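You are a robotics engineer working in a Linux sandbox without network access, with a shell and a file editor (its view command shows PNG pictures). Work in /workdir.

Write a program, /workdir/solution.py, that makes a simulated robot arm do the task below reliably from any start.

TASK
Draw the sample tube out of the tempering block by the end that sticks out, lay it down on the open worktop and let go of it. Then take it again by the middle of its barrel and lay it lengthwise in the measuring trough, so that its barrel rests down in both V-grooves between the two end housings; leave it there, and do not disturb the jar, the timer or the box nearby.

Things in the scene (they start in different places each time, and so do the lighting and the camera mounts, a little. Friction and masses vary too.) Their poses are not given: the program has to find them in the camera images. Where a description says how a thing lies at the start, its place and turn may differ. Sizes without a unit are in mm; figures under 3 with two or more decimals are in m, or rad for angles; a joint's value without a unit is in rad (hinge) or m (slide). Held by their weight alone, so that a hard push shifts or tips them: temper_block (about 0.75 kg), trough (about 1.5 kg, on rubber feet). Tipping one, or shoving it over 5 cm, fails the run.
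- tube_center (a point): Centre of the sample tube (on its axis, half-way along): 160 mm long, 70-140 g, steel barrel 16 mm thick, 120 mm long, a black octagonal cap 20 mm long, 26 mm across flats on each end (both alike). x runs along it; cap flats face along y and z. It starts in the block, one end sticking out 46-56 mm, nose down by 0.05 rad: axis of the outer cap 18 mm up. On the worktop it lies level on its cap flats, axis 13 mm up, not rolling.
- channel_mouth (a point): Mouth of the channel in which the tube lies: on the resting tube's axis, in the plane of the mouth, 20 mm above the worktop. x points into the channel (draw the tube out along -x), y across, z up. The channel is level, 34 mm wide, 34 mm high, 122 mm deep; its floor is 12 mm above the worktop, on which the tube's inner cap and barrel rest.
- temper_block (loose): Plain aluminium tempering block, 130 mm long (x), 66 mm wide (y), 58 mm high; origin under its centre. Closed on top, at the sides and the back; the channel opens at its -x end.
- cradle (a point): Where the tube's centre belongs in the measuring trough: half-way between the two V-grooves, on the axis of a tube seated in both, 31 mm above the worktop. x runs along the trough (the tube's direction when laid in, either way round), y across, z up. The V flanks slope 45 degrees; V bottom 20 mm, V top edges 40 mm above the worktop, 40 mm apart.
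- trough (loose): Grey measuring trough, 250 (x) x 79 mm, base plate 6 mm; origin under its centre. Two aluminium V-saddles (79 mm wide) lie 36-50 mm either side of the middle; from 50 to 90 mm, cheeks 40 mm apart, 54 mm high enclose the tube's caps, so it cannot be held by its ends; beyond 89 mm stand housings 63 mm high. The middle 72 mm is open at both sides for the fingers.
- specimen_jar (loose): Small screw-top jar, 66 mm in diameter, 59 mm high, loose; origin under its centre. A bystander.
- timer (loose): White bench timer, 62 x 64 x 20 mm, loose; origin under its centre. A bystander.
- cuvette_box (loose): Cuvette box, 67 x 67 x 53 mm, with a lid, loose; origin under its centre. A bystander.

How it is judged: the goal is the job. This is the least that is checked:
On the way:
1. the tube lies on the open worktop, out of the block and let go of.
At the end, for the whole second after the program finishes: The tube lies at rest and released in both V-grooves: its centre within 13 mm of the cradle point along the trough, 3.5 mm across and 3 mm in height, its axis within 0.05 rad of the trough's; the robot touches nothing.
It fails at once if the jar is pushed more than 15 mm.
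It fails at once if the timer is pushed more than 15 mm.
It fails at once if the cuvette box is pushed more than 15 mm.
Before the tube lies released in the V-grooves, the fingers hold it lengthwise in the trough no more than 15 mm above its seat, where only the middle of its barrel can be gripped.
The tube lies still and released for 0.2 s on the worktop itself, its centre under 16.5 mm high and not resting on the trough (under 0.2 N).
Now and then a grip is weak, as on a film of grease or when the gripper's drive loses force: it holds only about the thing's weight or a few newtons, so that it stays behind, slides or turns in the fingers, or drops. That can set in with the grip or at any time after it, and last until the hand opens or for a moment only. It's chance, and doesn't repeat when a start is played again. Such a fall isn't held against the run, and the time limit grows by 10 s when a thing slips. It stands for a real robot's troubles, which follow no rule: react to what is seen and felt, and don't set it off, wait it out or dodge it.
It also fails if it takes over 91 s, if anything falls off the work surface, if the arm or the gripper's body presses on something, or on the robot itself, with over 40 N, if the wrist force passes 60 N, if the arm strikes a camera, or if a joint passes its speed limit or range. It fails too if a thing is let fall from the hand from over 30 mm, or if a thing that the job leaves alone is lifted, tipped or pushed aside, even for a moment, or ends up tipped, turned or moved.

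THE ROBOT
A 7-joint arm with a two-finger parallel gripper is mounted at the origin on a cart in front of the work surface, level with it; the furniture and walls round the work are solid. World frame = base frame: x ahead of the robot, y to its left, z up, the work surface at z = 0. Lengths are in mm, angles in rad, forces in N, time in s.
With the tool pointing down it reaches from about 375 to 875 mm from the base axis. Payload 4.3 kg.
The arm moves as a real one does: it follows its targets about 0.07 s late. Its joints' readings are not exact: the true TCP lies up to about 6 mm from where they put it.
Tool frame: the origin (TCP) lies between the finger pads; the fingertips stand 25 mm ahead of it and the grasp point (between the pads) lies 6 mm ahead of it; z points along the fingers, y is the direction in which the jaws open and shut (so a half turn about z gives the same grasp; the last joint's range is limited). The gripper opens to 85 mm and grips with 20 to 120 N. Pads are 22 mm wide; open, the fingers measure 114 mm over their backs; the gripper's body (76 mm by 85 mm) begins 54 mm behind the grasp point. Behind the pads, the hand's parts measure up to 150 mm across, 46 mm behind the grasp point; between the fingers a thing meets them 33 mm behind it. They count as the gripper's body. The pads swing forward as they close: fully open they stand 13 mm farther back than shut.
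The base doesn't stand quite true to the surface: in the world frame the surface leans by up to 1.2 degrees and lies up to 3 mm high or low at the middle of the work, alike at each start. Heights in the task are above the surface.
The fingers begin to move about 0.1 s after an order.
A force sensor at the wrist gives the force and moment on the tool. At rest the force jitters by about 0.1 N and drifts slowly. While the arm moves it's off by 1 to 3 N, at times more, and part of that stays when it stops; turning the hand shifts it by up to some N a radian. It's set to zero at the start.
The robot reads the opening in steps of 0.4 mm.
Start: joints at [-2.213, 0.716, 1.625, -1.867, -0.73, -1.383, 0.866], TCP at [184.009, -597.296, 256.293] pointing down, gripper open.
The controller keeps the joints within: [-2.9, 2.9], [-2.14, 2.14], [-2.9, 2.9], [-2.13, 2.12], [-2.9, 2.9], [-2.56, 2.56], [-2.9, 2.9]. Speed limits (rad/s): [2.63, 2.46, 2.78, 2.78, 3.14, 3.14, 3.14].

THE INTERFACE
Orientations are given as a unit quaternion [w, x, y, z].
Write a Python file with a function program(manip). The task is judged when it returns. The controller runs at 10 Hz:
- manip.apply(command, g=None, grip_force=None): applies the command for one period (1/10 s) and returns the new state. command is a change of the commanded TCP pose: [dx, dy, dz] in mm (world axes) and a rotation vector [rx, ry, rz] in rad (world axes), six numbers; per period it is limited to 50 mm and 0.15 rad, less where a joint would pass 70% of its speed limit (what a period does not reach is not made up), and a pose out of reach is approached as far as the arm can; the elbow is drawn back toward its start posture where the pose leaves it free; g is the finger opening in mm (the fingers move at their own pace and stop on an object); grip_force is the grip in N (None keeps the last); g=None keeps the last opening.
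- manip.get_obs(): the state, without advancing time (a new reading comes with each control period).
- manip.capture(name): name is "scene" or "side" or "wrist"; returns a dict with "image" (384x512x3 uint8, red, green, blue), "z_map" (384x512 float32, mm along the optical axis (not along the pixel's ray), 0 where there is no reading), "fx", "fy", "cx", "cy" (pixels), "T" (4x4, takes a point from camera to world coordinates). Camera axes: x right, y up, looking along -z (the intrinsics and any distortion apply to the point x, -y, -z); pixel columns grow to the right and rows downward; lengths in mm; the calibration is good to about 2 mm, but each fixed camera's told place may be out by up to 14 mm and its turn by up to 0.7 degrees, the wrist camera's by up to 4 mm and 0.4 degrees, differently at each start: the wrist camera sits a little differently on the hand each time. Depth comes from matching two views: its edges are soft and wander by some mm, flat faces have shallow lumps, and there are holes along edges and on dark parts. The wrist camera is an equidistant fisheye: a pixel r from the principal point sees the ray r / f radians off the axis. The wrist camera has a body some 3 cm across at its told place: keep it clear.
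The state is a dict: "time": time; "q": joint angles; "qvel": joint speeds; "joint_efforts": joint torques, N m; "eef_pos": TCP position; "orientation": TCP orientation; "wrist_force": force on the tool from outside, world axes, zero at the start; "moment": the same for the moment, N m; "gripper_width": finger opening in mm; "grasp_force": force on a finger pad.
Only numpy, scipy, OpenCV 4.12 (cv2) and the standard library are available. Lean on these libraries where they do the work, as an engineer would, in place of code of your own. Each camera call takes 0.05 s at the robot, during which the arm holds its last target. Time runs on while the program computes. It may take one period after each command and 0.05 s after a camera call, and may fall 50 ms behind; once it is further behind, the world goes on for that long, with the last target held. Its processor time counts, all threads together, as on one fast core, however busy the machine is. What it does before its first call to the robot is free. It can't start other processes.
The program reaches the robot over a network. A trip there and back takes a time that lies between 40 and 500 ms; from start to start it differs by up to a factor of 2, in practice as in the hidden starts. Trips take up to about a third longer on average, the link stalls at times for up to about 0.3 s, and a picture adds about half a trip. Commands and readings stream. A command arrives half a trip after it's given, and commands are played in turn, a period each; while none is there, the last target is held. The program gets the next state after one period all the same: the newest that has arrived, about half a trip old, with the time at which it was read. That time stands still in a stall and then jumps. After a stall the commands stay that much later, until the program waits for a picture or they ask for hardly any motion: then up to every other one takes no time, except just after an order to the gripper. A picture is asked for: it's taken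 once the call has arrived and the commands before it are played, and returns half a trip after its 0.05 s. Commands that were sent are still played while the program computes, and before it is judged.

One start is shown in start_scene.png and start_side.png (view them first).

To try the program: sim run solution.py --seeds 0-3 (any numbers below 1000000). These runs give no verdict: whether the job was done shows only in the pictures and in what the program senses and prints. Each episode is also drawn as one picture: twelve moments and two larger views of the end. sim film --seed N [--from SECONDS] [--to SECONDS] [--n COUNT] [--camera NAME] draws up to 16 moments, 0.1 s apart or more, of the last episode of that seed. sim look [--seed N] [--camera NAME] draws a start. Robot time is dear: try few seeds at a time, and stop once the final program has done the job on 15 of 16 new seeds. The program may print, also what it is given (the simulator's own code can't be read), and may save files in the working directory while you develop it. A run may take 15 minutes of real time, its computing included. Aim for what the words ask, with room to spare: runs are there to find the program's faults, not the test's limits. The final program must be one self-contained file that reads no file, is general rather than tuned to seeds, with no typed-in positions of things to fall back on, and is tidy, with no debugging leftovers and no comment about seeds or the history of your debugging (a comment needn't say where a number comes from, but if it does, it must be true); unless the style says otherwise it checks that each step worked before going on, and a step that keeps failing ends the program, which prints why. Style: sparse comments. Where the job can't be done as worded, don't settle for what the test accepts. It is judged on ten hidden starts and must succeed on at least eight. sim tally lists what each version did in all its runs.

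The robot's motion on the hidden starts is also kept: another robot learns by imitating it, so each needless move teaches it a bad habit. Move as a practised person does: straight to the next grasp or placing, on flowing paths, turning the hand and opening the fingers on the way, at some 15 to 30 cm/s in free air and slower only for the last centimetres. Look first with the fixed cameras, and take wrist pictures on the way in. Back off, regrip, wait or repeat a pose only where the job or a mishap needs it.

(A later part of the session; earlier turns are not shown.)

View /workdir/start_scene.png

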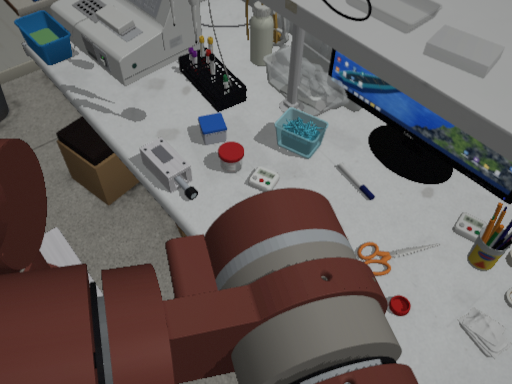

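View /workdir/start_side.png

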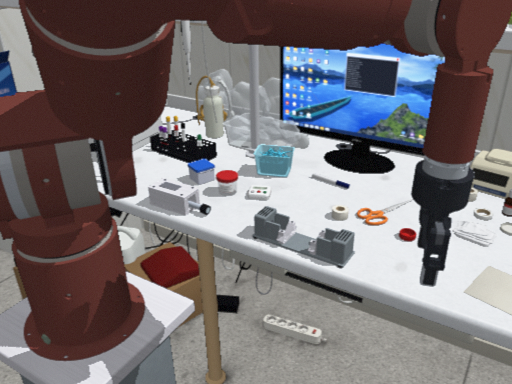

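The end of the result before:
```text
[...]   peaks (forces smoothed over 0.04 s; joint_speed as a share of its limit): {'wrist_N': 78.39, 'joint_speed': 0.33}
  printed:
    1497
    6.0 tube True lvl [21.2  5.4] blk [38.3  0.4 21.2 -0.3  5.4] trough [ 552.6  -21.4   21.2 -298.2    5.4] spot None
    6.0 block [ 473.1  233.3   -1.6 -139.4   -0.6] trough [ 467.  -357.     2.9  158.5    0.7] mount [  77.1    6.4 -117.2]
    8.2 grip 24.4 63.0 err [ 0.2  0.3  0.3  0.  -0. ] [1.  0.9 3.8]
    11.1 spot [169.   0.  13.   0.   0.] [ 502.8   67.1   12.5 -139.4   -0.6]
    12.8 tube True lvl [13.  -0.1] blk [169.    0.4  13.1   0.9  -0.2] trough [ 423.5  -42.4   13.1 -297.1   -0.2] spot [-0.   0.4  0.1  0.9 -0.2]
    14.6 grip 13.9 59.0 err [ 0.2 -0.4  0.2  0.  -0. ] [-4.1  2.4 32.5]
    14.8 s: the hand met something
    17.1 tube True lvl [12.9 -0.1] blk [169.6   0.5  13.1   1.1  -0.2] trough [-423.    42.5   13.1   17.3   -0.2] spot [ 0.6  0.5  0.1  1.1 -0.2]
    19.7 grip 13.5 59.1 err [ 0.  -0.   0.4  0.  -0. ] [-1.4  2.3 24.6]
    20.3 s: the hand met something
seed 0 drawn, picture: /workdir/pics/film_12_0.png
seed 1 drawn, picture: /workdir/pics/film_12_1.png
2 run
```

```bash
cd /workdir; cat > lg.py <<'E'
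import pickle,sys,numpy as np
np.set_printoptions(precision=1,suppress=True,linewidth=200)
def load(p):
    f=open(f'runs/r_{p}.pkl','rb');L=[]
    while True:
        try:L.append(pickle.load(f))
        except Exception:return L
if __name__=='__main__':
    t0,t1=map(float,sys.argv[2:4]);p=None
    for e in load(sys.argv[1]):
        if e[0]=='pic':
            if p is None or e[3]['time']<2:p=e[3]['eef_pos'].copy()
            if t0<e[3]['time']<t1:print('PIC',e[1],round(e[3]['time'],2))
        if e[0]=='step':
            p=p+e[1][:3];o=e[4]
            if t0<o['time']<t1:print(f"{o['time']:.2f}",p,o['eef_pos'],f"v{np.linalg.norm(e[1][:3])*10:.0f}",e[2],e[3],f"w{o['gripper_width']:.1f} gf{o['grasp_force']:.1f}",o['wrist_force'])
E
python lg.py 1497 5 16
```

```bash
cd /workdir; sim film --seed 1 --from 7.5 --to 15 --n 12 --camera wrist
```

```text
5.03 [505.6  96.5 140.8] [527.3   4.4 156. ] v250 None None w85.4 gf0.0 [-0.2 -0.3  0.6]
5.14 [499.2 115.2 137.5] [522.4  32.5 152. ] v201 None None w85.4 gf0.0 [ 0.7 -0.2  0.6]
5.24 [494.8 127.7 135.3] [516.7  58.3 148.3] v134 None None w85.4 gf0.0 [ 0.2  0.7 -0.8]
5.34 [492.5 133.9 134.1] [510.   83.1 145.2] v67 None None w85.4 gf0.0 [-0.2 -0.4 -0. ]
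5.43 [492.  135.4 133.9] [503.4 103.7 142.3] v17 None None w85.4 gf0.0 [ 0.1  0.1 -0.7]
PIC wrist 5.92
6.09 [492.1 135.  133. ] [490.7 134.7 133.5] v10 44 None w85.4 gf0.0 [ 0.1  0.3 -0. ]
6.20 [492.3 133.5 129.3] [491.  134.6 133.6] v39 44 None w85.4 gf0.0 [-0.3  0.5  0.1]
6.30 [492.6 130.8 122. ] [491.7 134.9 133.8] v78 44 None w85.4 gf0.0 [-0.2  0.4 -0.1]
6.39 [493.  127.9 110.9] [492.4 134.8 133.6] v116 44 None w82.0 gf0.0 [-0.6  0.5  0.3]
6.49 [493.3 125.5  96.6] [493.3 133.3 131.3] v144 44 None w68.4 gf0.0 [0.3 0.2 0.1]
6.57 [493.3 124.5  81.7] [494.2 130.8 127.4] v150 44 None w57.9 gf0.0 [0.1 0.8 0.4]
6.68 [493.2 124.7  67.9] [494.5 126.5 117.6] v137 44 None w44.0 gf0.0 [-0.7 -0.5  0.3]
6.77 [493.  125.2  56.3] [495.  124.8 107.6] v117 44 None w44.0 gf0.0 [ 0.1 -0.1  0.9]
6.90 [492.9 125.6  47.1] [494.  122.2  88.1] v92 44 None w44.0 gf0.0 [ 0.1 -0.2 -0.4]
6.99 [492.8 125.9  40.4] [492.9 121.9  74.2] v66 44 None w44.0 gf0.0 [ 0.2 -0.  -0.2]
7.08 [492.7 126.2  35.8] [492.5 122.2  61.6] v47 44 None w44.0 gf0.0 [-0.1  0.   0.2]
7.19 [492.7 126.3  32.8] [492.1 123.9  49.8] v30 44 None w44.0 gf0.0 [-0.3  0.2 -0.3]
7.29 [492.6 126.4  31.2] [492.2 125.9  42.4] v15 44 None w44.0 gf0.0 [-0.  -0.4 -0.1]
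7.38 [492.6 126.4  30.6] [492.7 126.6  38. ] v6 44 None w44.0 gf0.0 [-0.1 -0.1  0. ]
7.48 [492.6 126.4  30.4] [493.1 126.4  34.8] v2 44 None w44.0 gf0.0 [-0.2  0.4  0.2]
7.60 [492.6 126.4  30.4] [493.2 126.   32.4] v0 0 60 w44.0 gf0.0 [0.2 0.3 0. ]
7.70 [492.6 126.4  30.4] [493.1 126.1  31.3] v0 0 60 w44.0 gf0.0 [ 0.4 -0.1  0.1]
7.80 [492.6 126.4  30.4] [493.1 126.3  31. ] v0 0 60 w44.0 gf0.0 [0.2 0.1 0.8]
7.89 [492.6 126.4  30.4] [493.1 126.4  31. ] v0 0 60 w43.6 gf0.0 [ 0.5 -0.   0.3]
7.97 [492.6 126.4  30.4] [493.1 126.4  31. ] v0 0 60 w32.0 gf0.0 [0.6 0.  0.2]
8.07 [492.6 126.4  30.4] [493.1 126.5  31. ] v0 0 60 w24.4 gf62.8 [1.2 0.  2.7]
8.19 [492.6 126.4  30.4] [492.9 126.3  30.8] v0 0 60 w24.4 gf63.0 [1.  0.9 3.8]
8.29 [492.7 126.2  30.6] [492.8 126.2  30.6] v3 None None w24.4 gf63.2 [1.5 0.2 5.3]
8.39 [492.8 125.2  31.3] [492.8 126.2  30.5] v12 None None w24.4 gf63.2 [ 1.9 -0.3  5.6]
8.50 [493.1 123.3  32.8] [492.8 126.2  30.5] v24 None None w24.4 gf63.2 [ 2.1 -0.1  5.7]
8.57 [493.6 120.4  34.9] [492.8 126.2  30.5] v37 None None w24.4 gf63.2 [ 1.4 -0.5  5.4]
8.68 [494.4 116.1  37.3] [492.8 126.   30.5] v50 None None w24.4 gf63.3 [0.2 1.1 5.5]
8.79 [495.4 110.1  39.3] [492.8 125.4  30.5] v63 None None w24.4 gf63.3 [0.3 1.7 6. ]
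8.89 [496.7 102.5  40.6] [492.6 123.8  30.9] v78 None None w24.4 gf63.0 [0.1 0.9 2.3]
9.00 [498.3  93.4  41.2] [492.3 118.9  33.3] v93 None None w24.4 gf62.8 [-0.2  0.6  0.4]
9.07 [500.2  83.3  41.4] [493.5 115.3  35.9] v103 None None w24.4 gf62.7 [-0.3  0.1 -0.7]
9.18 [502.   72.9  41.5] [495.6 110.5  39.1] v106 None None w24.4 gf62.6 [ 0.4  0.5 -1.2]
9.28 [503.9  62.4  41.5] [497.1 103.9  41.1] v106 None None w24.4 gf62.5 [ 0.1  1.3 -1.1]
9.39 [505.7  52.   41.6] [498.9  93.2  41.6] v106 None None w24.4 gf62.5 [-0.4  0.6 -1.9]
9.50 [507.6  41.6  41.7] [500.9  79.9  41.6] v106 None 20 w24.4 gf62.5 [-0.   0.5 -1.5]
9.56 [509.4  31.2  41.7] [502.   72.5  41.7] v106 None 20 w24.4 gf62.5 [ 0.5  0.6 -1. ]
9.69 [511.2  21.   41.7] [504.6  56.2  41.9] v103 None 20 w24.4 gf62.5 [ 0.7  0.6 -1. ]
9.78 [512.9  11.9  41.1] [506.5  46.2  42.2] v92 None 20 w24.4 gf62.5 [-0.1 -0.5 -1.1]
9.89 [514.1   5.   39.6] [508.8  36.1  42.7] v72 None 20 w24.4 gf62.5 [ 0.2  0.2 -1.4]
9.99 [514.8   0.7  37.2] [511.   27.1  43.1] v50 None 20 w24.4 gf62.5 [-0.2  0.4 -1.8]
10.07 [515.1  -1.3  34.3] [512.5  19.   43. ] v35 None 20 w24.4 gf62.5 [ 0.6  0.1 -1. ]
10.20 [515.2  -1.7  31.6] [514.2   8.   41.6] v28 None 20 w24.4 gf62.5 [ 0.5  0.  -0.8]
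10.30 [515.2  -1.7  29.7] [514.6   2.4  39.3] v19 None 20 w24.4 gf62.5 [ 0.7 -0.3 -1.2]
10.38 [515.2  -1.7  28.7] [514.2   0.6  37. ] v10 None 20 w24.4 gf62.5 [ 0.2 -0.  -1. ]
10.49 [515.2  -1.7  28.3] [514.7  -1.1  33.2] v4 None 20 w24.4 gf62.5 [ 0.4  0.5 -1.2]
10.60 [515.2  -1.7  28.1] [514.5  -3.7  30.2] v1 None 20 w24.4 gf62.5 [ 0.7 -0.1 -1.7]
10.69 [515.2  -1.7  28.1] [514.3  -4.   28.7] v0 42.44 None w24.4 gf62.5 [-0.  -0.2 -1.5]
10.80 [515.2  -1.7  28.1] [514.9  -2.5  28.2] v0 42.44 None w24.4 gf62.5 [ 0.   0.3 -1.2]
10.88 [515.2  -1.7  28.1] [515.2  -1.8  28.3] v0 42.44 None w24.4 gf62.5 [ 0.4  0.4 -1.2]
10.99 [515.2  -1.7  28.1] [515.4  -1.5  28.3] v0 42.44 None w24.4 gf62.5 [ 0.6  0.2 -1.5]
11.10 [515.2  -1.7  28.1] [515.4  -1.5  28.3] v0 42.44 None w37.6 gf0.0 [0.4 0.2 0.2]
11.20 [515.2  -1.7  29.1] [515.4  -1.6  28.3] v9 None None w42.5 gf0.0 [0.5 0.2 0.1]
11.30 [515.2  -1.7  32.8] [515.4  -1.9  28.3] v37 None None w42.5 gf0.0 [ 0.1  0.  -0.3]
11.36 [515.1  -1.1  39.7] [515.4  -2.   28.3] v69 None None w42.5 gf0.0 [0.3 0.1 0.2]
11.50 [514.6   1.8  48.3] [515.4  -1.9  28.3] v91 None None w42.5 gf0.0 [ 0.3  0.1 -0.1]
11.60 [513.5   8.2  56.6] [515.7  -1.9  28.7] v105 None None w42.5 gf0.0 [-0.1  0.1 -0.5]
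11.69 [511.7  18.2  62.4] [515.3  -1.5  32. ] v117 None None w42.5 gf0.0 [-0.2 -0.1 -1.1]
11.78 [509.5  31.1  65.6] [514.5   0.2  39.3] v136 None None w42.5 gf0.0 [ 0.1 -0.2 -0.6]
11.89 [507.1  44.6  67.4] [515.9   4.6  51.2] v138 None None w42.5 gf0.0 [0.3 0.6 0.4]
11.99 [505.2  55.6  68.6] [516.6   9.3  61.2] v112 None None w42.5 gf0.0 [ 0.7 -1.   0.2]
12.10 [504.   62.9  69.5] [515.6  20.   67.4] v75 None None w42.5 gf0.0 [ 0.9 -0.3 -0.6]
12.19 [503.3  66.6  69.9] [513.8  35.6  68.9] v37 None None w42.5 gf0.0 [-0.1  0.8  0.9]
12.29 [503.2  67.5  70. ] [509.2  51.2  68.5] v9 None None w42.5 gf0.0 [0.4 0.5 0.5]
PIC wrist 12.78
12.92 [503.2  67.5  69. ] [503.5  68.2  70.1] v10 38 None w42.5 gf0.0 [-0.3  0.4  0.6]
13.02 [503.2  67.5  65.6] [503.5  68.2  70.1] v34 38 None w42.5 gf0.0 [0.  0.2 0.3]
13.13 [503.3  67.6  59.9] [503.5  68.2  70.1] v58 38 None w42.5 gf0.0 [-0.1  0.1  0.6]
13.22 [503.4  67.6  52.3] [503.4  67.9  70.1] v75 38 None w39.1 gf0.0 [0.1 0.5 0.1]
13.32 [503.4  67.5  44.3] [502.9  66.   69.4] v80 38 None w38.0 gf0.0 [0.2 0.7 0.6]
13.42 [503.4  67.5  37.9] [503.7  64.4  64.9] v64 38 None w38.0 gf0.0 [ 0.  -0.1  0.3]
13.53 [503.4  67.5  33.3] [503.4  64.3  57.3] v46 38 None w38.0 gf0.0 [ 0.3 -0.1 -0.3]
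13.63 [503.4  67.4  30.4] [503.   66.1  47.9] v29 38 None w38.0 gf0.0 [ 0.2 -0.2 -0. ]
13.70 [503.4  67.4  28.9] [502.7  66.8  42. ] v15 38 None w38.0 gf0.0 [ 0.   0.2 -0.8]
13.82 [503.4  67.4  28.3] [501.7  67.   34.1] v6 38 None w38.0 gf0.0 [ 0.6 -0.2 -0.6]
13.93 [503.4  67.4  28.1] [501.8  67.3  30.3] v2 38 None w38.0 gf0.0 [-0.2  0.5 -0.4]
14.03 [503.4  67.4  28.1] [502.5  67.4  29.1] v0 0 60 w38.0 gf0.0 [ 0.3 -0.1 -0.1]
14.12 [503.4  67.4  28.1] [502.9  67.2  28.8] v0 0 60 w38.0 gf0.0 [0.2 0.4 0.3]
14.22 [503.4  67.4  28.1] [503.1  67.1  28.7] v0 0 60 w38.0 gf0.0 [0.2 0.4 0.2]
14.30 [503.4  67.4  28.1] [503.1  67.1  28.6] v0 0 60 w38.0 gf0.0 [0.2 0.3 0.3]
14.43 [503.4  67.4  28.1] [503.   67.1  28.4] v0 0 60 w22.2 gf0.0 [-0.   0.3 -0.3]
14.53 [503.4  67.4  28.1] [503.   67.1  28.3] v0 0 60 w13.9 gf59.1 [-3.8  2.5 33.5]
14.62 [503.4  67.4  28.1] [503.   67.1  28.3] v0 0 60 w13.9 gf59.0 [-4.1  2.4 32.5]
14.71 [503.4  67.4  29.1] [502.9  67.1  28.2] v10 None None w13.5 gf60.3 [ 0.1  0.1 -1.4]
14.81 [503.   67.2  27.2] [502.9  67.1  28.1] v19 None None w15.8 gf6.6 [-0.3 -0.1  0.7]
14.92 [503.   67.2  27.2] [502.8  67.1  28.1] v0 36 None w15.8 gf4.8 [0.  0.5 0.6]
15.03 [503.   67.2  27.2] [502.8  67.1  28. ] v0 36 None w15.8 gf4.8 [0.2 0.3 0.7]
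15.12 [503.   67.2  27.2] [502.8  67.1  28. ] v0 36 None w15.8 gf4.7 [-0.   0.1  0.3]
15.22 [503.   67.2  27.2] [502.7  67.1  27.6] v0 36 None w15.8 gf4.7 [0.6 0.6 0.4]
15.33 [503.   67.2  27.2] [502.4  66.8  27.2] v0 36 None w29.0 gf0.0 [-0.   0.3 -0.3]
15.43 [503.   67.2  28.2] [502.4  66.8  27.1] v10 44 None w36.1 gf0.0 [ 0.3  0.2 -0.1]
15.53 [503.   67.2  32.3] [502.4  66.8  27.2] v40 44 None w36.1 gf0.0 [ 0.1  0.3 -0.3]
15.63 [503.   67.2  40.3] [502.4  66.8  27.1] v80 44 None w36.1 gf0.0 [ 0.2  0.2 -0.3]
15.72 [503.   67.2  52.3] [502.4  66.8  27.1] v120 44 None w36.1 gf0.0 [ 0.2  0.  -0.1]
15.83 [503.   67.2  67.7] [502.7  67.1  27.5] v154 44 None w44.0 gf0.0 [ 0.   0.2 -0.5]
15.91 [503.1  67.3  85.4] [502.6  67.6  29.8] v177 44 None w44.0 gf0.0 [ 0.2  0.7 -0.9]
```

```text
picture: /workdir/pics/part_1_1.png
```

```bash
cd /workdir; cat solution.py devtail.py > dev.py; cat >> dev.py <<'E'
FIRM=20
def program(m):
    SPY[0]=Spy(m);print(os.getpid());j=Job(SPY[0]);j.approach_block();j.next_step();j.pick_up();a=j.arm
    def hold(n,g=None,f=None):
        for i in range(n):a.step(None,g,f)
        print(g,f,round(a.state['gripper_width'],2),round(a.state['grasp_force'],1),a.state['wrist_force'])
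    hold(3);h=a.target.copy();a.held_width=None
    a.move((raised(h,3),CREEP),guarded=False);hold(4)
    a.move((raised(h,.6),CREEP),guarded=False);hold(4)
    for i in range(24):
        a.step(raised(a.target,-.12));print((a.target[2,3]-h[2,3]).round(2),a.state['wrist_force'],round(a.state['grasp_force'],1))
        if a.state['wrist_force'][2]>30:break
    hold(5)
    a.move((raised(h,2),CREEP),guarded=False);hold(4)
    hold(7,0,60);hold(7,0,20);hold(7,1,20);hold(7,14,20);hold(7,15,20);hold(7,14,20);hold(7,13,20)
E
sim run dev.py --seeds 2; 
```

```text
seed 2: ran (25.24 s, 0.62 s of it while the program computed)
  peaks (forces smoothed over 0.04 s; joint_speed as a share of its limit): {'wrist_N': 48.94, 'joint_speed': 0.39}
  printed:
    1591
    5.4 tube True lvl [21.7  6. ] blk [35.1 -0.6 21.7 -0.4  6. ] trough [ 428.7   75.8   21.7 -310.4    6. ] spot None
    5.4 block [ 492.6  155.3   -1.4 -173.8   -1.1] trough [ 471.8 -314.3    3.5  136.3    1.2] mount [  78.7    3.2 -118.4]
    7.5 grip 25.2 26.6 err [-0.1  0.5  0.4  0.   0. ] [ 0.4 -0.5  2.3]
    10.3 spot [169.   0.  13.   0.  -0.] [ 464.7  -11.3   13.5 -173.8   -1.1]
    11.9 tube True lvl [13.  -0.2] blk [169.9   0.2  13.2   0.2  -0.3] trough [ 293.9   69.4   13.2 -309.9   -0.3] spot [ 0.9  0.2  0.2  0.1 -0.3]
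    13.6 grip 15.0 22.7 err [-0.   0.5  0.3 -0.  -0. ] [-0.7 -1.1  9.6]
    None None 15.04 22.7 [-0.4 -1.   9.6]
    None None 15.04 21.8 [-0.2 -0.2 -0.8]
    None None 15.04 21.8 [-0.3  0.1 -0.4]
    0.48 [-0.3  0.1 -0.4] 21.8
    0.36 [ 0.1 -0.1 -0.9] 21.8
    0.24 [-0.1 -0.4 -0.4] 21.8
    0.12 [-0.  -0.1 -0.4] 21.8
    -0.0 [ 0.2 -0.2 -0.5] 21.8
    -0.12 [-0.3 -0.2  8.1] 22.6
    -0.24 [-0.5 -0.4 18.9] 23.5
    -0.36 [-0.3 -0.3 18.9] 23.5
    -0.48 [-2.  -0.8 19.6] 23.6
    -0.6 [-2.2 -0.4 29.4] 24.5
    -0.72 [-2.6 -0.9 35. ] 25.0
    None None 15.04 26.3 [-4.4 -1.2 48.5]
    None None 15.04 24.2 [-7.7 -2.4 25.4]
    0 60 13.91 58.5 [-11.8  -1.5  35.8]
    0 20 13.91 58.5 [-11.4  -1.5  35.9]
    1 20 13.91 58.5 [-11.6  -1.5  35.9]
    14 20 14.29 46.3 [-10.8  -2.   29. ]
    15 20 15.04 20.4 [-3.9 -2.7 13.3]
    14 20 15.79 3.8 [-0.3 -0.1 -0.8]
    13 20 15.79 3.6 [0.2 0.1 0.6]
seed 2 drawn, picture: /workdir/pics/film_13_2.png
1 run
```

```bash
cd /workdir; python lg.py 1591 13 26 | awk 'NR<75 || NR%3==0'
```

```text
13.09 [465.  -11.9  29.2] [467.2 -11.8  30.8] v0 0 20 w38.0 gf0.0 [ 0.1 -0.1  0.1]
13.18 [465.  -11.9  29.2] [466.6 -11.9  30.3] v0 0 20 w38.0 gf0.0 [-0.1 -0.4 -0.2]
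13.28 [465.  -11.9  29.2] [465.8 -12.   29.9] v0 0 20 w38.0 gf0.0 [ 0.  -0.2  0.1]
13.39 [465.  -11.9  29.2] [465.5 -12.   29.6] v0 0 20 w29.7 gf0.0 [ 0.1 -0.2  0.2]
13.49 [465.  -11.9  29.2] [465.5 -12.   29.5] v0 0 20 w15.0 gf22.1 [-1.6 -0.2 11.1]
13.59 [465.  -11.9  29.2] [465.5 -12.   29.5] v0 0 20 w15.0 gf22.7 [-0.7 -1.1  9.6]
13.68 [465.  -11.9  29.2] [465.5 -12.   29.5] v0 None None w15.0 gf22.7 [-0.3 -0.9  9.9]
13.78 [465.  -11.9  29.2] [465.5 -12.   29.5] v0 None None w15.0 gf22.7 [-0.1 -0.8  9.6]
13.89 [465.  -11.9  29.2] [465.5 -12.   29.5] v0 None None w15.0 gf22.7 [-0.4 -1.   9.6]
13.99 [465.  -11.9  29.3] [465.5 -12.   29.5] v1 None None w15.0 gf22.7 [-0.2 -0.7  9.8]
14.09 [465.  -11.9  29.7] [465.5 -12.   29.5] v4 None None w15.0 gf22.7 [-0.4 -1.   9.7]
14.19 [465.  -11.9  30.3] [465.5 -12.   29.5] v7 None None w15.0 gf22.7 [-0.4 -0.7  9.8]
14.28 [465.  -11.9  31.1] [465.5 -12.   29.5] v8 None None w15.0 gf22.7 [-0.2 -0.8  9.6]
14.39 [465.  -11.9  31.7] [465.5 -12.   29.5] v7 None None w15.0 gf22.7 [-0.3 -0.9  9.8]
14.48 [465.  -11.9  32.1] [465.5 -12.   29.5] v4 None None w15.0 gf22.7 [-0.5 -0.7  9.7]
14.58 [465.  -11.9  32.2] [465.5 -12.   29.5] v1 None None w15.0 gf22.7 [-0.4 -0.8  9.3]
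14.68 [465.  -11.9  32.2] [465.6 -11.9  29.7] v0 None None w15.0 gf21.8 [ 0.1 -0.5 -0.9]
14.80 [465.  -11.9  32.2] [465.7 -12.1  30.6] v0 None None w15.0 gf21.8 [-0.4 -0.3 -1.2]
14.90 [465.  -11.9  32.2] [465.4 -12.2  31.6] v0 None None w15.0 gf21.8 [-0.1 -0.2 -0.8]
14.99 [465.  -11.9  32.2] [465.7 -12.3  32.2] v0 None None w15.0 gf21.8 [-0.2 -0.2 -0.8]
15.08 [465.  -11.9  32.1] [465.6 -12.3  32.4] v1 None None w15.0 gf21.8 [-0.5  0.  -0.9]
15.19 [465.  -11.9  31.8] [465.5 -12.4  32.4] v3 None None w15.0 gf21.8 [-0.4 -0.1 -1. ]
15.28 [465.  -11.9  31.3] [465.4 -12.4  32.4] v5 None None w15.0 gf21.8 [-0.4 -0.1 -1. ]
15.38 [465.  -11.9  30.7] [465.4 -12.4  32.4] v6 None None w15.0 gf21.8 [-0.4  0.1 -1. ]
15.47 [465.  -11.9  30.2] [465.4 -12.4  32.4] v5 None None w15.0 gf21.8 [-0.5 -0.  -0.7]
15.59 [465.  -11.9  29.9] [465.4 -12.2  32.4] v3 None None w15.0 gf21.8 [-0.4 -0.  -0.6]
15.68 [465.  -11.9  29.8] [465.4 -12.   32.3] v1 None None w15.0 gf21.8 [-0.  -0.  -0.7]
15.79 [465.  -11.9  29.8] [465.  -12.   31.8] v0 None None w15.0 gf21.8 [-0.5 -0.  -0.6]
15.89 [465.  -11.9  29.8] [464.9 -11.9  30.8] v0 None None w15.0 gf21.8 [-0.1  0.1 -0.6]
15.99 [465.  -11.9  29.8] [465.  -11.8  30.1] v0 None None w15.0 gf21.8 [-0.1 -0.1 -0.4]
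16.09 [465.  -11.9  29.8] [464.5 -11.8  29.8] v0 None None w15.0 gf21.8 [-0.3  0.1 -0.4]
16.20 [465.  -11.9  29.7] [464.5 -11.8  29.7] v1 None None w15.0 gf21.8 [-0.3  0.1 -0.4]
16.28 [465.  -11.9  29.6] [464.6 -11.8  29.7] v1 None None w15.0 gf21.8 [ 0.1 -0.1 -0.9]
16.39 [465.  -11.9  29.4] [464.6 -11.8  29.7] v1 None None w15.0 gf21.8 [-0.1 -0.4 -0.4]
16.48 [465.  -11.9  29.3] [464.7 -11.7  29.7] v1 None None w15.0 gf21.8 [-0.  -0.1 -0.4]
16.59 [465.  -11.9  29.2] [464.9 -11.7  29.7] v1 None None w15.0 gf21.8 [ 0.2 -0.2 -0.5]
16.68 [465.  -11.9  29.1] [464.8 -11.7  29.5] v1 None None w15.0 gf22.6 [-0.3 -0.2  8.1]
16.78 [465.  -11.9  29. ] [464.8 -11.7  29.5] v1 None None w15.0 gf23.5 [-0.5 -0.4 18.9]
16.79 [465.  -11.9  28.8] [464.8 -11.7  29.5] v1 None None w15.0 gf23.5 [-0.3 -0.3 18.9]
16.99 [465.  -11.9  28.7] [464.9 -11.7  29.5] v1 None None w15.0 gf23.6 [-2.  -0.8 19.6]
17.08 [465.  -11.9  28.6] [464.9 -11.7  29.4] v1 None None w15.0 gf24.5 [-2.2 -0.4 29.4]
17.19 [465.  -11.9  28.5] [464.9 -11.7  29.3] v1 None None w15.0 gf25.0 [-2.6 -0.9 35. ]
17.29 [465.  -11.9  28.5] [464.9 -11.7  29.3] v0 None None w15.0 gf25.3 [-3.3 -0.8 38.2]
17.38 [465.  -11.9  28.5] [464.9 -11.7  29.3] v0 None None w15.0 gf25.7 [-3.8 -1.  43.1]
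17.50 [465.  -11.9  28.5] [464.9 -11.7  29.2] v0 None None w15.0 gf26.3 [-4.  -1.2 48.5]
17.59 [465.  -11.9  28.5] [464.9 -11.7  29.2] v0 None None w15.0 gf26.3 [-4.  -1.3 48.6]
17.68 [465.  -11.9  28.5] [464.9 -11.7  29.2] v0 None None w15.0 gf26.3 [-4.4 -1.2 48.5]
17.79 [465.  -11.9  28.6] [464.9 -11.7  29.2] v1 None None w15.0 gf26.3 [-4.3 -1.3 48.8]
17.89 [465.  -11.9  28.9] [464.9 -11.7  29.2] v3 None None w15.0 gf26.3 [-4.3 -0.9 48.5]
17.99 [465.  -11.9  29.5] [464.9 -11.7  29.2] v6 None None w15.0 gf26.3 [-4.5 -1.2 48.8]
18.08 [465.  -11.9  30.2] [464.9 -11.7  29.2] v7 None None w15.0 gf26.3 [-4.  -1.1 48.7]
18.19 [465.  -11.9  30.8] [464.9 -11.7  29.2] v6 None None w15.0 gf26.3 [-4.  -1.3 48.6]
18.29 [465.  -11.9  31.1] [464.9 -11.7  29.2] v3 None None w15.0 gf26.3 [-4.3 -1.3 48.7]
18.40 [465.  -11.9  31.2] [464.9 -11.7  29.2] v1 None None w15.0 gf26.3 [-4.1 -1.1 48.6]
18.49 [465.  -11.9  31.2] [464.9 -11.7  29.3] v0 None None w15.0 gf25.6 [-5.5 -1.7 41.1]
18.57 [465.  -11.9  31.2] [465.  -11.7  29.4] v0 None None w15.0 gf24.3 [-7.5 -2.2 27.2]
18.69 [465.  -11.9  31.2] [465.  -11.7  29.4] v0 None None w15.0 gf24.2 [-7.9 -2.4 25.4]
18.80 [465.  -11.9  31.2] [465.  -11.7  29.4] v0 None None w15.0 gf24.2 [-7.7 -2.4 25.4]
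18.89 [465.  -11.9  31.2] [465.  -11.7  29.4] v0 0 60 w15.0 gf24.2 [-8.  -2.3 25.6]
18.97 [465.  -11.9  31.2] [464.9 -11.7  29.4] v0 0 60 w15.0 gf24.2 [-7.7 -2.1 25.4]
18.97 [465.  -11.9  31.2] [464.9 -11.7  29.4] v0 0 60 w15.0 gf24.2 [-7.7 -2.1 25.4]
19.18 [465.  -11.9  31.2] [465.  -11.7  29.5] v0 0 60 w13.9 gf58.5 [-11.5  -1.5  35.9]
19.29 [465.  -11.9  31.2] [465.  -11.7  29.5] v0 0 60 w13.9 gf58.5 [-11.5  -1.6  36. ]
19.39 [465.  -11.9  31.2] [465.  -11.7  29.5] v0 0 60 w13.9 gf58.5 [-11.4  -1.4  36.1]
19.49 [465.  -11.9  31.2] [465.  -11.7  29.5] v0 0 60 w13.9 gf58.5 [-11.8  -1.5  35.8]
19.58 [465.  -11.9  31.2] [465.  -11.7  29.5] v0 0 20 w13.9 gf58.5 [-11.6  -1.3  36. ]
19.68 [465.  -11.9  31.2] [465.  -11.7  29.5] v0 0 20 w13.9 gf58.5 [-11.6  -1.6  35.9]
19.79 [465.  -11.9  31.2] [465.  -11.7  29.5] v0 0 20 w13.9 gf58.5 [-11.5  -1.3  36.1]
19.89 [465.  -11.9  31.2] [465.  -11.7  29.5] v0 0 20 w13.9 gf58.5 [-11.6  -1.6  35.7]
20.00 [465.  -11.9  31.2] [465.  -11.7  29.5] v0 0 20 w13.9 gf58.5 [-11.4  -1.4  35.9]
20.08 [465.  -11.9  31.2] [465.  -11.7  29.5] v0 0 20 w13.9 gf58.5 [-11.4  -1.4  36. ]
20.19 [465.  -11.9  31.2] [465.  -11.7  29.5] v0 0 20 w13.9 gf58.5 [-11.4  -1.5  35.9]
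20.27 [465.  -11.9  31.2] [465.  -11.7  29.5] v0 1 20 w13.9 gf58.5 [-11.5  -1.6  36. ]
20.37 [465.  -11.9  31.2] [465.  -11.7  29.5] v0 1 20 w13.9 gf58.5 [-11.7  -1.5  36. ]
20.48 [465.  -11.9  31.2] [465.  -11.7  29.5] v0 1 20 w13.9 gf58.5 [-11.4  -1.5  35.9]
20.79 [465.  -11.9  31.2] [465.  -11.7  29.5] v0 1 20 w13.9 gf58.5 [-11.5  -1.3  35.9]
21.10 [465.  -11.9  31.2] [465.  -11.7  29.5] v0 14 20 w13.9 gf58.5 [-11.3  -1.4  36. ]
21.39 [465.  -11.9  31.2] [465.  -11.7  29.5] v0 14 20 w14.3 gf46.4 [-10.8  -2.   29.2]
21.69 [465.  -11.9  31.2] [465.  -11.7  29.5] v0 15 20 w14.3 gf46.3 [-10.5  -1.9  28.9]
22.00 [465.  -11.9  31.2] [465.1 -11.7  29.5] v0 15 20 w15.0 gf20.8 [-3.7 -2.8 13.6]
22.28 [465.  -11.9  31.2] [465.  -11.6  29.5] v0 15 20 w15.0 gf20.4 [-3.9 -2.7 13.3]
22.58 [465.  -11.9  31.2] [465.1 -11.6  29.5] v0 14 20 w15.0 gf20.4 [-3.7 -2.7 13.3]
22.89 [465.  -11.9  31.2] [465.1 -11.6  29.5] v0 14 20 w15.0 gf19.9 [-0.3 -0.4 -1.1]
23.18 [465.  -11.9  31.2] [464.7 -11.8  30.4] v0 13 20 w15.8 gf3.6 [-0.2 -0.1 -0.2]
23.49 [465.  -11.9  31.2] [464.9 -11.9  31.2] v0 13 20 w15.8 gf3.6 [-0.3 -0.2  0.1]
```

```bash
cd /workdir; python - <<'E'
from lg import *
from scipy.spatial.transform import Rotation as Ro
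np.set_printoptions(precision=0,suppress=True)
for p in (1591,1497,1496):
    print(p)
    for e in load(p):
        if e[0]=='step' and 6.9<e[4]['time']<11.6:
            o=e[4];R=Ro.from_quat(np.roll(o['orientation'],-1))
            print(f"{o['time']:.1f} w{o['gripper_width']:.0f}",R.inv().apply(o['moment'])*1000,R.inv().apply(o['wrist_force'])*10,end=' | ')
    print()
E
```

View /workdir/pics/part_1_1.png

```text
1591
6.9 w44 [20. 24.  5.] [ 1.  2. -0.] | 7.0 w44 [-0. 28. -8.] [ 0. -0. -1.] | 7.1 w44 [  2.  28. -14.] [ 3.  0. -2.] | 7.2 w44 [  5.  30. -12.] [ 3.  4. -1.] | 7.3 w36 [  3.  24. -25.] [ 5.  7. -0.] | 7.4 w25 [73. 42. 11.] [  4.   1. -12.] | 7.5 w25 [114.  23.  18.] [  4.  -5. -23.] | 7.6 w25 [ 150. -106.   19.] [  3.  -5. -31.] | 7.7 w25 [  43. -286.   -0.] [ -5.  -1. -36.] | 7.8 w25 [  64. -259.   13.] [ -6.   1. -36.] | 7.9 w25 [  16. -275.   -2.] [ -7.   2. -35.] | 8.0 w25 [ -47. -187.  -20.] [ -3.   3. -23.] | 8.1 w25 [  28. -216.   18.] [ -7.  -3. -14.] | 8.2 w25 [ -12. -259.  -13.] [ 1.  4. -4.] | 8.3 w25 [  10. -132.    4.] [-9.  2. -0.] | 8.4 w25 [-10.  32.  -5.] [-3. -2. 10.] | 8.5 w25 [ 8. 21. -5.] [-2. -1. 11.] | 8.6 w25 [ 9. 18. -8.] [ 1. -5. 12.] | 8.7 w25 [11. 52.  4.] [  1. -10.  18.] | 8.8 w25 [ 2. 70.  0.] [4. 0. 9.] | 8.9 w25 [12. 42. -9.] [-1. -4. 10.] | 9.0 w25 [17. 52.  2.] [ 8.  4. 12.] | 9.1 w25 [-6. 58. -3.] [ 2. -1.  3.] | 9.2 w25 [ 9. 48.  3.] [ 1. -5. 17.] | 9.3 w25 [ 6. 71.  8.] [ 2. -3. 10.] | 9.4 w25 [ 2. 70. -4.] [ 2. -0.  3.] | 9.5 w25 [25. 76. -1.] [12.  1. 10.] | 9.6 w25 [ 9. 82. -0.] [5. 0. 8.] | 9.6 w25 [ 9. 82. -0.] [5. 0. 8.] | 9.8 w25 [24. 70. -7.] [ 3. -2. 13.] | 9.9 w25 [ 1. 53. -6.] [ 6.  1. 14.] | 10.0 w25 [ 29.  54. -10.] [ 3.  0. 10.] | 10.1 w25 [12. 58. -0.] [ 5. -4. 13.] | 10.2 w25 [ 6. 49. -9.] [ 4. -2. 11.] | 10.3 w39 [ 11. -19.  -6.] [ 2. -1.  0.] | 10.4 w43 [ 11. -18. -14.] [ 3.  1. -0.] | 10.5 w43 [ 15.  -7. -12.] [ 4. -1.  4.] | 10.6 w43 [15. -7. -7.] [6. 1. 1.] | 10.7 w43 [  0.  -9. -15.] [ 0.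 -1.  6.] | 10.8 w43 [ 16.   5. -11.] [12.  2.  4.] | 10.9 w43 [ 24.   2. -15.] [10. -1.  1.] | 11.0 w43 [ 20.   2. -12.] [ 7.  2. -3.] | 11.1 w43 [21. 28. -1.] [ 7.  1. -6.] | 11.2 w43 [-25.  21.  -8.] [ 5.  4. -9.] | 11.3 w43 [ 18. -14. -15.] [9. 5. 0.] | 11.4 w43 [ 19. -51.  -2.] [-4. -2. -2.] | 11.5 w43 [ 20. -62.   1.] [-3. -4.  6.] | 
1497
7.0 w44 [12. 29. -3.] [ 1. -2.  2.] | 7.1 w44 [ 3. 49.  1.] [-1.  1. -2.] | 7.2 w44 [ 7. 27. -1.] [-2.  3.  3.] | 7.3 w44 [18. 25. -4.] [4. 1. 0.] | 7.4 w44 [ 7. 35.  4.] [ 1.  2. -0.] | 7.5 w44 [ 9. 25.  5.] [-4.  1. -2.] | 7.6 w44 [13. 39.  7.] [-3. -2. -0.] | 7.7 w44 [13. 31. -6.] [ 2. -4. -1.] | 7.8 w44 [ 11.  28. -14.] [-1. -2. -8.] | 7.9 w44 [ 5. 34. -5.] [ 1. -4. -3.] | 8.0 w32 [ 10.  42. -15.] [ 1. -6. -2.] | 8.1 w24 [132.   5.  19.] [  0. -11. -27.] | 8.2 w24 [ 158. -181.   24.] [ -9. -11. -38.] | 8.3 w24 [ 253. -131.   48.] [ -2. -15. -53.] | 8.4 w24 [ 276. -111.   51.] [  4. -17. -56.] | 8.5 w24 [ 267. -102.   51.] [  2. -20. -57.] | 8.6 w24 [ 226. -108.   45.] [  4. -13. -55.] | 8.7 w24 [  41. -392.   12.] [-13.  -4. -55.] | 8.8 w24 [  51. -459.    1.] [-18.  -6. -60.] | 8.9 w24 [  65. -385.   24.] [-10.  -3. -23.] | 9.0 w24 [  -1. -301.    9.] [-6.  1. -4.] | 9.1 w24 [ -1. -51.  -8.] [-1.  3.  7.] | 9.2 w24 [ 28.  92. -12.] [-4. -5. 12.] | 9.3 w24 [ 5. 51.  0.] [-13.  -3.  11.] | 9.4 w24 [ 4. 60.  3.] [-7.  3. 19.] | 9.5 w24 [12. 82. -2.] [-5. -0. 15.] | 9.6 w24 [20. 95. -2.] [-5. -6. 10.] | 9.7 w24 [17. 87.  1.] [-5. -8. 10.] | 9.8 w24 [ -0. 104.   1.] [ 4.  1. 11.] | 9.9 w24 [ 2. 78.  6.] [-2. -2. 14.] | 10.0 w24 [ 8. 71.  7.] [-5.  1. 18.] | 10.1 w24 [ 16. 103.  -6.] [ 0. -6. 10.] | 10.2 w24 [ 11. 104.  -2.] [ 1. -5.  8.] | 10.3 w24 [ 26. 125.  -3.] [ 4. -6. 12.] | 10.4 w24 [ -2. 128. -14.] [ 0. -2. 10.] | 10.5 w24 [32. 90. -9.] [-4. -5. 12.] | 10.6 w24 [ 13. 109.  -8.] [ 2. -7. 17.] | 10.7 w24 [  6. 114.  -8.] [ 2.  0. 15.] | 10.8 w24 [ 16.  92. -14.] [-3. -1. 12.] | 10.9 w24 [ 10.  80. -22.] [-3. -5. 12.] |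 11.0 w24 [ 6. 93. -6.] [-1. -6. 15.] | 11.1 w38 [11. -8.  0.] [-1. -4. -2.] | 11.2 w42 [  9. -14.  -3.] [-1. -5. -1.] | 11.3 w42 [ 12. -16.  -8.] [-0. -2.  3.] | 11.4 w42 [11. -9. -3.] [ 0. -3. -2.] | 11.5 w42 [17.  2. -9.] [-0. -3.  1.] | 
1496
6.9 w44 [-2. -4. -5.] [  1.   6. -10.] | 7.0 w44 [35. -8. -0.] [ 1. -4. -6.] | 7.1 w44 [ 12.  15. -15.] [-5.  1. -3.] | 7.2 w44 [22.  2. -4.] [-3. -1.  1.] | 7.3 w44 [16. 23. -2.] [-0. -5.  4.] | 7.4 w44 [20. 28.  1.] [-1.  1.  2.] | 7.5 w44 [25. 33. -9.] [-1. -3.  4.] | 7.6 w44 [ 11.  13. -14.] [-2. -3.  4.] | 7.7 w44 [22.  8.  3.] [-2. -3.  2.] | 7.8 w44 [ 8. 10. -4.] [-5. -5.  1.] | 7.9 w44 [ 22.  20. -21.] [-7. -3. -1.] | 8.0 w44 [20. 24. -2.] [ 1. -5. -3.] | 8.1 w42 [13. 15. -9.] [-6. -7. -1.] | 8.2 w25 [ 6. -4. 68.] [  2.   3. -22.] | 8.3 w24 [ 167. -125.   22.] [ -2. -10. -41.] | 8.4 w24 [ 216. -124.   41.] [ -2. -12. -47.] | 8.5 w24 [ 253. -243.   47.] [ -4. -14. -60.] | 8.6 w24 [ 252. -276.   40.] [ -7. -15. -67.] | 8.7 w24 [ 240. -271.   58.] [ -2. -16. -70.] | 8.8 w24 [ 128. -421.   19.] [-14. -11. -66.] | 8.9 w24 [  -7. -392.  -11.] [-11.  -1. -54.] | 9.0 w24 [  75. -268.   11.] [ -7.  -6. -20.] | 9.1 w24 [  65. -364.   41.] [ -4.  -1. -17.] | 9.2 w24 [ 130. -440.  103.] [ -3.  -3. -11.] | 9.3 w24 [  4. -70.  -8.] [-7. -3.  7.] | 9.4 w24 [  6.  41. -11.] [-5. -4. 14.] | 9.4 w24 [10. 29.  2.] [-7. -3.  8.] | 9.6 w24 [14. 62.  8.] [  3. -10.   5.] | 9.7 w24 [ -2. 105.  -7.] [ 5. -0. 17.] | 9.8 w24 [ 8. 55. -7.] [-5. -5. 13.] | 9.9 w24 [28. 44.  4.] [-5. -1. 12.] | 10.0 w24 [-4. 53.  0.] [-5. -1. 17.] | 10.1 w24 [ 9. 66.  5.] [-1. -1. 10.] | 10.2 w24 [-11.  72.   1.] [-2.  3. 17.] | 10.3 w24 [21. 65. -2.] [ 5. -2. 11.] | 10.4 w24 [19. 64. -8.] [-4. -4. 17.] | 10.5 w24 [ 1. 83. -3.] [ 2. -2. 12.] | 10.6 w24 [26. 91.  1.] [ 5. -5. 11.] | 10.7 w24 [23. 71.  7.] [ 2. -3.  9.] | 10.8 w24 [ 11.  56. -11.] [ 2. -0. 12.] | 10.9 w24 [-5. 56. -0.] [-2. -0.  7.] | 11.0 w24 [ 8. 57. -5.] [ 1. -3. 12.] | 11.1 w24 [  7.  64. -12.]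 [ 2. -3. 12.] | 11.2 w24 [ 6. 72. -1.] [-1. -2. 14.] | 11.3 w39 [-12.   4.   0.] [ 1. -1.  0.] | 11.4 w42 [ -1. -16.  -5.] [ 4. -1.  3.] | 11.5 w42 [  5. -17.  -5.] [-1. -2.  7.] |
```

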